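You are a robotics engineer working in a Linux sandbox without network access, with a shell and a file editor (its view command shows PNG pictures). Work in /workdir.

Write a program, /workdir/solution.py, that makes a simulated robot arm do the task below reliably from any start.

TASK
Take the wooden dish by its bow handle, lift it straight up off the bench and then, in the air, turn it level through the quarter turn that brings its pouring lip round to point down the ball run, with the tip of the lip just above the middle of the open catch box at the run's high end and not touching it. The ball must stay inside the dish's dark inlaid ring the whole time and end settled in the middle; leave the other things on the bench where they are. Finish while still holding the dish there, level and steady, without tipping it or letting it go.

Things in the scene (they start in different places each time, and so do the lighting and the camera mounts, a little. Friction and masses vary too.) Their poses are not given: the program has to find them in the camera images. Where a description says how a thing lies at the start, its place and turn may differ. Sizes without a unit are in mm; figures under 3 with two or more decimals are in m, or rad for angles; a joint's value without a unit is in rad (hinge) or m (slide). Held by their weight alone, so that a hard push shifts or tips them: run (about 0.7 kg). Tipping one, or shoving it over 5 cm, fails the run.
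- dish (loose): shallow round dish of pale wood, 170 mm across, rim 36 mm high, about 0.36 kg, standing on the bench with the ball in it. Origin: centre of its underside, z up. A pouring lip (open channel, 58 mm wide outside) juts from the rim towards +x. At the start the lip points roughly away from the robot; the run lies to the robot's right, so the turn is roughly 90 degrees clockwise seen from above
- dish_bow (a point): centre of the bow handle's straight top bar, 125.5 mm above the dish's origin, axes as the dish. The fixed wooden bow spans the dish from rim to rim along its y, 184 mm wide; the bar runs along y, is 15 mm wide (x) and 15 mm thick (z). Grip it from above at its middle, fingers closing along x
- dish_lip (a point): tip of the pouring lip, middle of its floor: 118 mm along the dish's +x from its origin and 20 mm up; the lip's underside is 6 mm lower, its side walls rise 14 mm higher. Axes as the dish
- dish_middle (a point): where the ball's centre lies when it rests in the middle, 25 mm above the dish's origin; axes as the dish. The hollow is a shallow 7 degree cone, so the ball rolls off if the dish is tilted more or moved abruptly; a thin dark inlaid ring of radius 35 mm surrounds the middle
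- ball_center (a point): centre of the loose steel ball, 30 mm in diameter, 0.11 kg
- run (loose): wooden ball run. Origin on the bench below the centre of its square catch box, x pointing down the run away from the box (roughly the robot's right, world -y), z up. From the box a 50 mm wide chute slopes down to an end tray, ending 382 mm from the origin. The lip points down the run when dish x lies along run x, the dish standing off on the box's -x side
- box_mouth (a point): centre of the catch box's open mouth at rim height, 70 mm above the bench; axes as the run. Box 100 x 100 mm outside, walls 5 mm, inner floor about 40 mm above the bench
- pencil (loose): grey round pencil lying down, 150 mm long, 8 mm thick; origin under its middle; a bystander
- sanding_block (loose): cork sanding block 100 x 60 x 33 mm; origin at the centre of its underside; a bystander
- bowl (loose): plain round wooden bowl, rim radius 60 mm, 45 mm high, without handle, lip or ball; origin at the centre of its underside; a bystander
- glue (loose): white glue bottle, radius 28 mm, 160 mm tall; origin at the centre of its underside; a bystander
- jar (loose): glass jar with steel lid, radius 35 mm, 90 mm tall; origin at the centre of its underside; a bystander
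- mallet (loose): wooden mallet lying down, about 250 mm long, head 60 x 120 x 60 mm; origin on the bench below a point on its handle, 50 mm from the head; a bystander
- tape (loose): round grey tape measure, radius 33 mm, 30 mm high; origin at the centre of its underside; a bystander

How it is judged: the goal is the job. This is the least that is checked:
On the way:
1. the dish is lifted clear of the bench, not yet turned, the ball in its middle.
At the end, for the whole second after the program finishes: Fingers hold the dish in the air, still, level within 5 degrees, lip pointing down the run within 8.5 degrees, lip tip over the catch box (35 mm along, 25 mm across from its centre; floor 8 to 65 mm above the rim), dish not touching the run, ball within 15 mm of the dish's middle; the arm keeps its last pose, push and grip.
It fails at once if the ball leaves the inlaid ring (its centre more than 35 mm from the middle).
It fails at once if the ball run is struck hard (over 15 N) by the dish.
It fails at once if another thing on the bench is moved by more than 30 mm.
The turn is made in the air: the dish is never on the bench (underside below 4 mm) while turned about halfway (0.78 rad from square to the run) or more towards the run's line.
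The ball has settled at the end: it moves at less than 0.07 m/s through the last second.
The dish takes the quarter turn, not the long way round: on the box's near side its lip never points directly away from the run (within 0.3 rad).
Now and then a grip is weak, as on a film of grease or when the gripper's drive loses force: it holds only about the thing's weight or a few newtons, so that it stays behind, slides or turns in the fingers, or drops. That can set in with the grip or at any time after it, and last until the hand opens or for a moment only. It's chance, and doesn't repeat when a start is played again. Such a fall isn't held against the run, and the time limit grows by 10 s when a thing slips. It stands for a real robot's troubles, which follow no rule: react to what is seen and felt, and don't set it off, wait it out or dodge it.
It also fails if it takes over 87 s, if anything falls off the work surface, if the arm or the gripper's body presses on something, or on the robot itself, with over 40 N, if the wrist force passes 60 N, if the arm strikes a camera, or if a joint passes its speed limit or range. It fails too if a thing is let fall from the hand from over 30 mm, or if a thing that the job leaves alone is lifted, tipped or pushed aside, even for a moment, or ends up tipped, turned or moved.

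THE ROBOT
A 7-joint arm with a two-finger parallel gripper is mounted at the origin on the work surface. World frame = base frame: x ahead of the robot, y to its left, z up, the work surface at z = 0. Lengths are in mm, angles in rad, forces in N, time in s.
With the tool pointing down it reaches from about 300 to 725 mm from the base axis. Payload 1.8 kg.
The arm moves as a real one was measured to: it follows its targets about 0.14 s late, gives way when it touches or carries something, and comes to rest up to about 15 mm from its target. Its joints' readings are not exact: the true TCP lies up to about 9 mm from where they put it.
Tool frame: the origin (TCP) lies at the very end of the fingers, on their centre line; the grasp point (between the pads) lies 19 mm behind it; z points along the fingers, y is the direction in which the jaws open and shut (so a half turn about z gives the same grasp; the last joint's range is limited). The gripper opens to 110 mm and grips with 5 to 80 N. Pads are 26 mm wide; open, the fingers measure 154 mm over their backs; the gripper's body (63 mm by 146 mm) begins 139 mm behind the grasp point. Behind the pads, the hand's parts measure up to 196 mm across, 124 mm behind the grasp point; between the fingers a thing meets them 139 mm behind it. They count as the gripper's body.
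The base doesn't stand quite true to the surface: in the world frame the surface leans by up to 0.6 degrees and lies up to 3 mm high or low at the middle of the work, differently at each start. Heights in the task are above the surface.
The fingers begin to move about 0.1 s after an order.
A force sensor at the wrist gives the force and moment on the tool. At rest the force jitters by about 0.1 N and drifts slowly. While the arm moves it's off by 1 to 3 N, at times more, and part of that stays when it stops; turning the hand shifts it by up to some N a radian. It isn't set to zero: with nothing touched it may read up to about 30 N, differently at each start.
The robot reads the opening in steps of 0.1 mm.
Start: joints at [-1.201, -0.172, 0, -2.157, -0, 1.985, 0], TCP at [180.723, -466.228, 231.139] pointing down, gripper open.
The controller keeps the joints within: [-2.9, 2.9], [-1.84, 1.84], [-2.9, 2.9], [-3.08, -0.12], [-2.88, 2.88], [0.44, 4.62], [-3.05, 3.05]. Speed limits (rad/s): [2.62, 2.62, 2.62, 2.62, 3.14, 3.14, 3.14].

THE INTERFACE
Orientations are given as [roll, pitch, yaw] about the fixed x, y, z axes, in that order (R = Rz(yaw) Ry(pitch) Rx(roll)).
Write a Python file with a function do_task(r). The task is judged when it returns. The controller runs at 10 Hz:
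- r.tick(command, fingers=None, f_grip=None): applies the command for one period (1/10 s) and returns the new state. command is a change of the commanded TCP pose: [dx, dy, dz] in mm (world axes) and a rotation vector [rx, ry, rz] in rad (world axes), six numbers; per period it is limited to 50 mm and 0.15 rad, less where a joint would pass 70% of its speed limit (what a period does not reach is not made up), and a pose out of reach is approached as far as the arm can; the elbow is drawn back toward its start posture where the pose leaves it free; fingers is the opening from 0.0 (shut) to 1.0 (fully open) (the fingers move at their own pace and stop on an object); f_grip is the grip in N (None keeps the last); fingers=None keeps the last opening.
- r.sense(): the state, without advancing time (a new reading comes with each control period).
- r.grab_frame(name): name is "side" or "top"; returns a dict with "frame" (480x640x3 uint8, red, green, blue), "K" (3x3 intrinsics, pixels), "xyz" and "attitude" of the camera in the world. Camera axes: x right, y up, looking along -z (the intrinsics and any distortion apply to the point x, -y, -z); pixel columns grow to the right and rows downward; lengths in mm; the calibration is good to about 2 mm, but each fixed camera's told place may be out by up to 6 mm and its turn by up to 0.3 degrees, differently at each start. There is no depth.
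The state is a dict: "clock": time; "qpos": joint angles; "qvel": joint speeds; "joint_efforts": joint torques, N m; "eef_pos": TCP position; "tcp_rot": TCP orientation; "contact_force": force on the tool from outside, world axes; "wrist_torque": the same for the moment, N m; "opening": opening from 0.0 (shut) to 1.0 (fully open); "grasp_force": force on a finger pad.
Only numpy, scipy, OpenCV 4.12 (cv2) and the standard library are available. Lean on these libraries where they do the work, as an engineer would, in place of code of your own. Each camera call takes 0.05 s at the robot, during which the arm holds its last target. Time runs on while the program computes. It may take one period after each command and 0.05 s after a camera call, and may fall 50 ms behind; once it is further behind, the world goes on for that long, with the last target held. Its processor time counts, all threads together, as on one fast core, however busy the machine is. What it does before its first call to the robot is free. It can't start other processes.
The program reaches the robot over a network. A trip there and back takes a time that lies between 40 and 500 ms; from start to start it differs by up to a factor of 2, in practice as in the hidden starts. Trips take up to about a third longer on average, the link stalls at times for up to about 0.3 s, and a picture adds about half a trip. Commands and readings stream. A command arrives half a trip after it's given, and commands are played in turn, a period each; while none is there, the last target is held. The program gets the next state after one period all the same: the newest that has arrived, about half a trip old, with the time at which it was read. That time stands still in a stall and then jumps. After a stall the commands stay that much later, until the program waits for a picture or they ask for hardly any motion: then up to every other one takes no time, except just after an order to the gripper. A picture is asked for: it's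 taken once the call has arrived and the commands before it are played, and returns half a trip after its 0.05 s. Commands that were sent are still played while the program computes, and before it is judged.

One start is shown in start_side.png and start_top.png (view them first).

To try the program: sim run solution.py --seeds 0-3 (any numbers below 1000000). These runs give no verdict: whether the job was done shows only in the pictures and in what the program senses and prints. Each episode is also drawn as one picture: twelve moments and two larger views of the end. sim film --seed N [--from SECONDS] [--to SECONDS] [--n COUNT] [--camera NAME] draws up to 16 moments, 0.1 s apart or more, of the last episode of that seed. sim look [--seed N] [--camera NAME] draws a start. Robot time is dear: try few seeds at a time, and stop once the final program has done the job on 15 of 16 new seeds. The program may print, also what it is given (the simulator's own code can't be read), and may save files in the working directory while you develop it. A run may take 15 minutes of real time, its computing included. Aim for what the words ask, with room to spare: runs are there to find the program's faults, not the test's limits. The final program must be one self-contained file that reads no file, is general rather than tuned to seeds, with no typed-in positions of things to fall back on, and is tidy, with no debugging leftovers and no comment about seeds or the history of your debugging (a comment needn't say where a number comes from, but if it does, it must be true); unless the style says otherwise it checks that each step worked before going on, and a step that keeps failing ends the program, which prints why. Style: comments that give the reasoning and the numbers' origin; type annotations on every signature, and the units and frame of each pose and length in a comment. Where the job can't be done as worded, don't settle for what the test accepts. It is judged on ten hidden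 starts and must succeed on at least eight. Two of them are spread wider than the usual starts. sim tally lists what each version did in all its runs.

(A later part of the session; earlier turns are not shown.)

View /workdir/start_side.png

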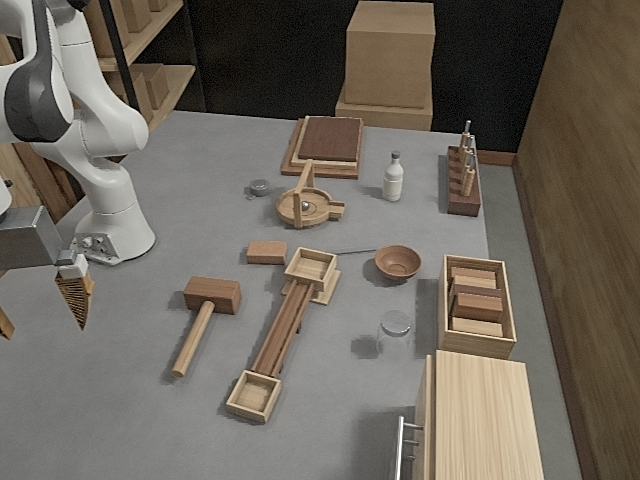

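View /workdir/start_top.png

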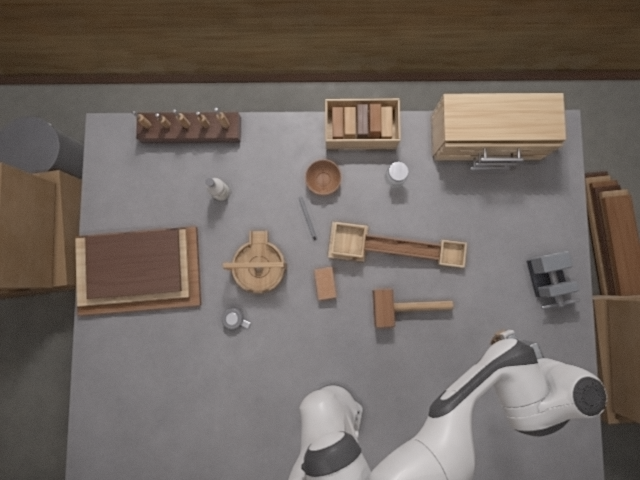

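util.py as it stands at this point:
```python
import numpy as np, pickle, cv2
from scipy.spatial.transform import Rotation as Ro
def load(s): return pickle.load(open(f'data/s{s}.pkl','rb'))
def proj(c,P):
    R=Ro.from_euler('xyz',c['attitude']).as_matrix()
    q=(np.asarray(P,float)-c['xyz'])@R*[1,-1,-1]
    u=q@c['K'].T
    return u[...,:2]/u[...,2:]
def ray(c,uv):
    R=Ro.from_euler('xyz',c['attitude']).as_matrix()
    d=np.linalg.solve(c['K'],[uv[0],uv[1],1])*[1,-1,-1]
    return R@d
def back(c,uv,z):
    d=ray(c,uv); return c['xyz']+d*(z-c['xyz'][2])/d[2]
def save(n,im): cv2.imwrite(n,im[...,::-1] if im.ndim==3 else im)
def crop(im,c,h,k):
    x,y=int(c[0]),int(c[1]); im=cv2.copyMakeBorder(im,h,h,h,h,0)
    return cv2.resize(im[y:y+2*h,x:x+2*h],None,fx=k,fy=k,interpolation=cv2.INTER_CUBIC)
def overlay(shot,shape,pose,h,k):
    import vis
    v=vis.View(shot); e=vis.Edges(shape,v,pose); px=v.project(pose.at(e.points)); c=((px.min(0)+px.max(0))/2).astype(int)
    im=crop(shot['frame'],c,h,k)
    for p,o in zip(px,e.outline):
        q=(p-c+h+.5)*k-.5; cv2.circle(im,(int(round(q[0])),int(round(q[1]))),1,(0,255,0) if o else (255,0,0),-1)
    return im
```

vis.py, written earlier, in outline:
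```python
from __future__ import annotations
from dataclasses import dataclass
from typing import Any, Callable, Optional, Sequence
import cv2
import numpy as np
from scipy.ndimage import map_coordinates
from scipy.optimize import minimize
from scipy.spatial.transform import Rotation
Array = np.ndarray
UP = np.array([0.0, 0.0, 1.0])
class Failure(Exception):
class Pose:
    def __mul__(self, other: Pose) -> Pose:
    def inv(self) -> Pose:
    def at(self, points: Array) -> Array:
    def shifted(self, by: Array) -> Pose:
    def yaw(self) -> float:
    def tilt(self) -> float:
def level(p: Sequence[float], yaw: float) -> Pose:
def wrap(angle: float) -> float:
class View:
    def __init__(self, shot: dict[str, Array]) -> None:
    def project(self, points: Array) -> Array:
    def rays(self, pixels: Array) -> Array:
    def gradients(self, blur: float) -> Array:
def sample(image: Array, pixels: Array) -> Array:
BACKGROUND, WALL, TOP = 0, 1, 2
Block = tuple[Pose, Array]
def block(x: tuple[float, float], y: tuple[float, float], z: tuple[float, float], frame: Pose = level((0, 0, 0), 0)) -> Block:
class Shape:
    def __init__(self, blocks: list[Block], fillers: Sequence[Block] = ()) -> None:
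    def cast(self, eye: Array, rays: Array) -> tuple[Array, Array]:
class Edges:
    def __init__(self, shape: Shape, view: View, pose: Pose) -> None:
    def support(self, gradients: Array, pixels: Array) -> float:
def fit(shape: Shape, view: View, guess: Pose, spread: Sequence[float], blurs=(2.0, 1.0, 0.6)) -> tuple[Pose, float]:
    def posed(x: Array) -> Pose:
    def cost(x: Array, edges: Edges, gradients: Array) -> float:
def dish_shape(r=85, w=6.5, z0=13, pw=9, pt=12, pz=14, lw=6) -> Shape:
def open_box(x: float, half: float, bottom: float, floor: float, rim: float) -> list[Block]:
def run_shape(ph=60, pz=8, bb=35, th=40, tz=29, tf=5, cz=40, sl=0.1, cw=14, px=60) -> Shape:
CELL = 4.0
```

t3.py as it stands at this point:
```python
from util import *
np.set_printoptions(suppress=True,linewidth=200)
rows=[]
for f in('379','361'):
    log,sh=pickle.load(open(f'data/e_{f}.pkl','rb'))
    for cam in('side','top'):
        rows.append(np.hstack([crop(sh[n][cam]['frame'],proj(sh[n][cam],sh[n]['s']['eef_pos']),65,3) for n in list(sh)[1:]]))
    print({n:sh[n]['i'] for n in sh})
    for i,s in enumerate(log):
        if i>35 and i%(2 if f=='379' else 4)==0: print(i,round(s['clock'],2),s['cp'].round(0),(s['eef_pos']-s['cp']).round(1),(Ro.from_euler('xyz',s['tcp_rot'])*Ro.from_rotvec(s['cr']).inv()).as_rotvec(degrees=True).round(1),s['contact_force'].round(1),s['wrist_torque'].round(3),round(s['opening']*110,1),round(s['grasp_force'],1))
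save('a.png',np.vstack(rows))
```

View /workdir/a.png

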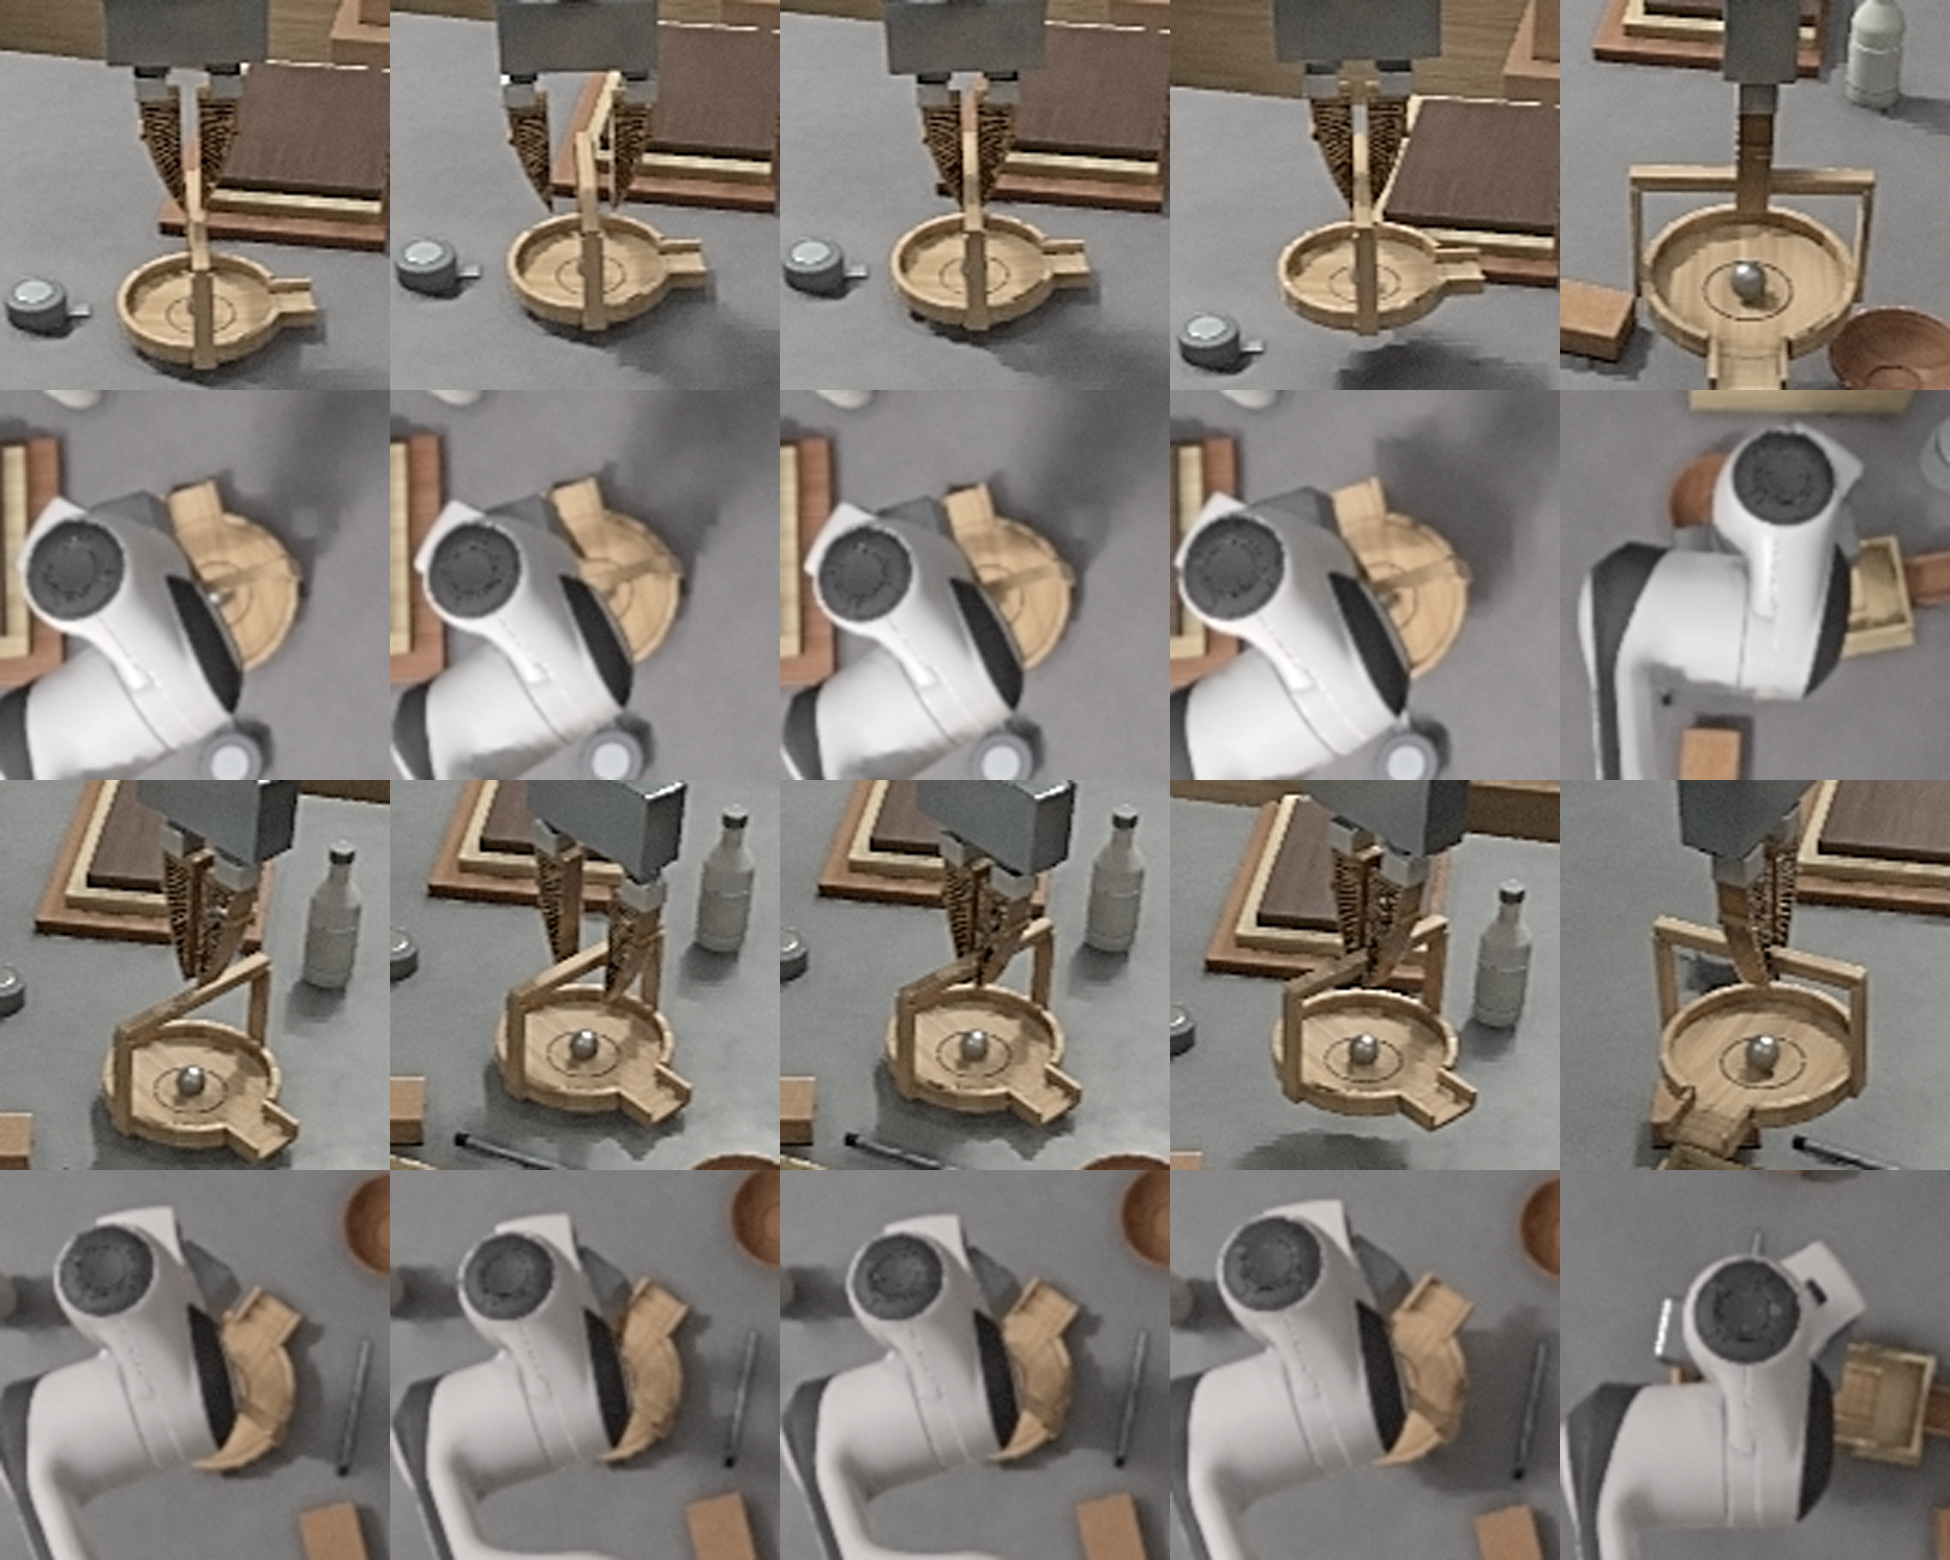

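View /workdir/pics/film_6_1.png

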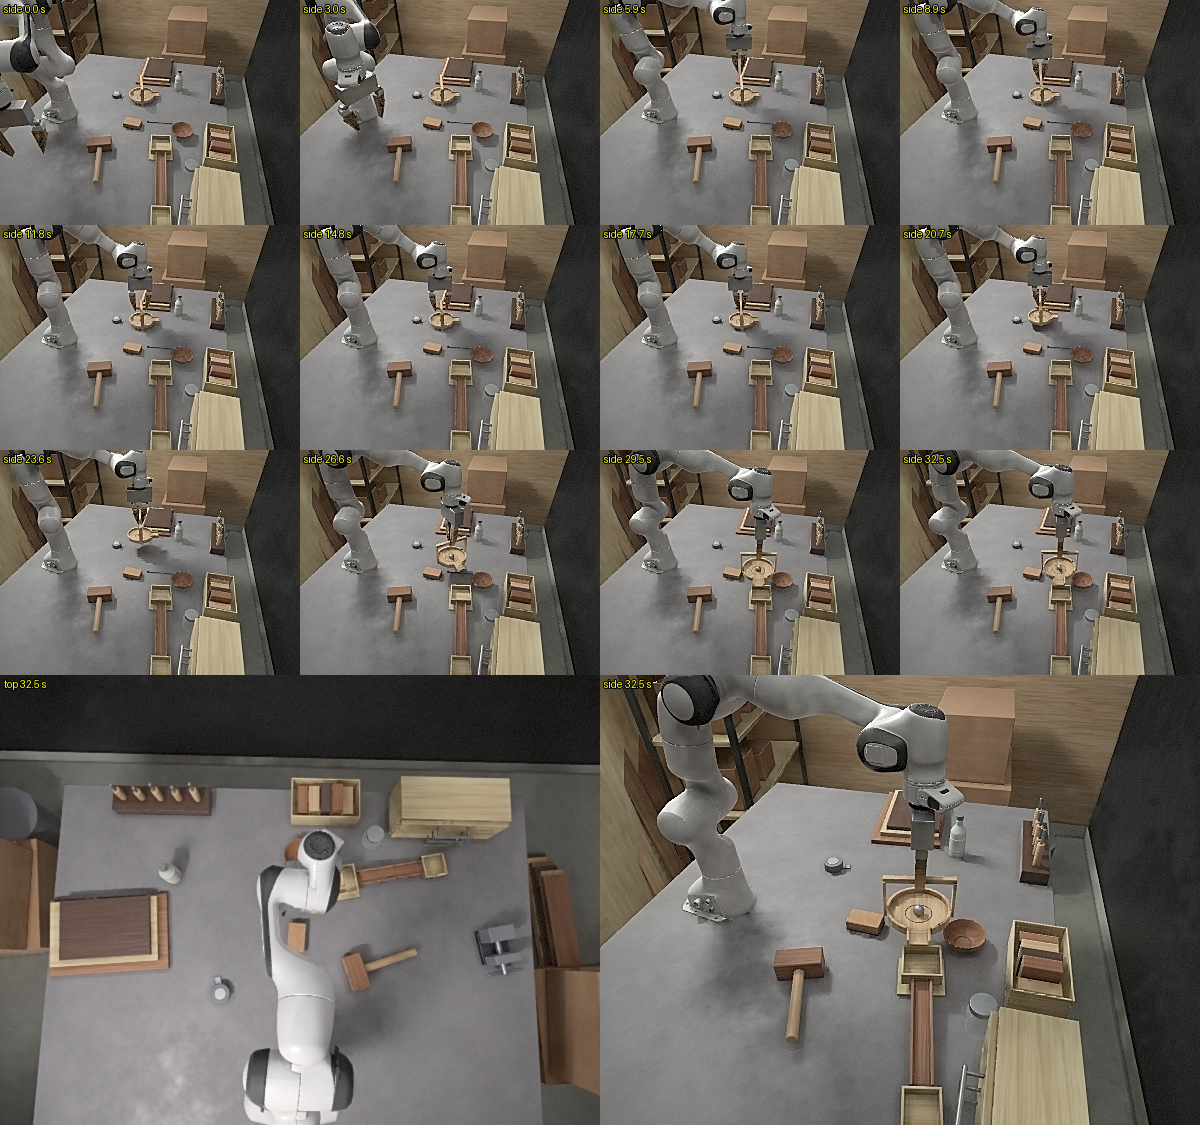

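```bash
cd /workdir; rm -f looks.txt; for s in $(seq 10 39); do sim look --seed $s --camera top | awk '{print $2}' >> looks.txt; done
python3 -c "
import cv2,numpy as np
I=[cv2.putText(cv2.imread(l.strip())[80:380,120:520].copy(),str(10+i),(5,290),0,.7,(0,255,255),2) for i,l in enumerate(open('looks.txt'))]
cv2.imwrite('b.png',np.vstack([np.hstack(I[i:i+5]) for i in range(0,30,5)]))"
cat > t4.py <<'E'
from util import *; from vis import *
np.set_printoptions(suppress=True,linewidth=200)
D=dish_shape();rows=[]
for f in('379','361'):
    log,sh=pickle.load(open(f'data/e_{f}.pkl','rb'))
    top,side=View(sh['start']['top']),View(sh['start']['side'])
    p,_=max([fit(D,top,p,(20,20,0,0,0,.3)) for p in candidates(D,top,3)],key=lambda a:a[1])
    q=fit(D,side,p,(20,20,0,0,0,.3),(3,2,1,.6))[0]
    tcp=lambda n:Pose(sh[n]['s']['eef_pos'],Ro.from_euler('xyz',sh[n]['s']['tcp_rot']))
    e=(q.p-tcp('closed').p)*[1,1,0]; rel=tcp('closed').inv()*q.shifted(-e);row=[];print(e,p.p-tcp('closed').p)
    for n in list(sh)[1:]:
        g=q if n in('hover','down') else (tcp(n)*rel).shifted(e)
        m,s=fit(D,View(sh[n]['side']),g,(5,5,5,.1,.1,.1)); row.append(overlay(sh[n]['side'],D,m,48,4))
        print(n,g.p.round(1),(m.p-g.p).round(1),(m.R*g.R.inv()).as_rotvec(degrees=True).round(1),'tilt',np.degrees(m.tilt).round(1),round(s,2))
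    rows.append(np.hstack(row))
save('a.png',np.vstack(rows))
E
python3 t4.py
```

View /workdir/a.png

View /workdir/b.png

```text
[-0.47999949 -6.73427265 -0.        ] [  -3.92794662    3.92800663 -105.76409715]
hover [419.7 268.5   0. ] [ 0.7  1.4 -2. ] [-0.1 -0.9  0. ] tilt 0.9 0.75
down [419.7 268.5   0. ] [-0.3  0.4 -2.5] [-0.7 -0.  -0.2] tilt 0.7 0.72
closed [419.7 268.5   0. ] [-3.6  0.2 -2.6] [-1.6  0.  -0.4] tilt 1.6 0.8
lift [416.6 266.8  83.8] [-3.2  0.6 -1.8] [-1.1  0.3 -0.7] tilt 1.5 0.79
end [607.5 -47.  100.6] [-5.4 -0.9 -1.5] [-1.7  0.2 -0.1] tilt 1.6 0.7
[ 0.40630528  0.2702358  -0.        ] [  -2.08611698   -3.13115563 -104.23913894]
hover [565.5 182.    0. ] [ 0.9  1.5 -3.7] [-0.4 -1.3 -0.1] tilt 1.4 0.8
down [565.5 182.    0. ] [ 0.5  0.4 -1.6] [-0.  -1.   0.2] tilt 1.0 0.72
closed [565.5 182.   -0. ] [ 0.5  1.1 -0.8] [ 0.9 -0.3 -0.6] tilt 0.9 0.71
lift [564.2 179.6  85.5] [ 0.7  0.  -1. ] [ 0.6 -0.4  0.1] tilt 0.6 0.73
end [457.3  12.9 102.7] [-0.4 -1.1  0.4] [-1.8 -0.2  0.7] tilt 1.5 0.71
```

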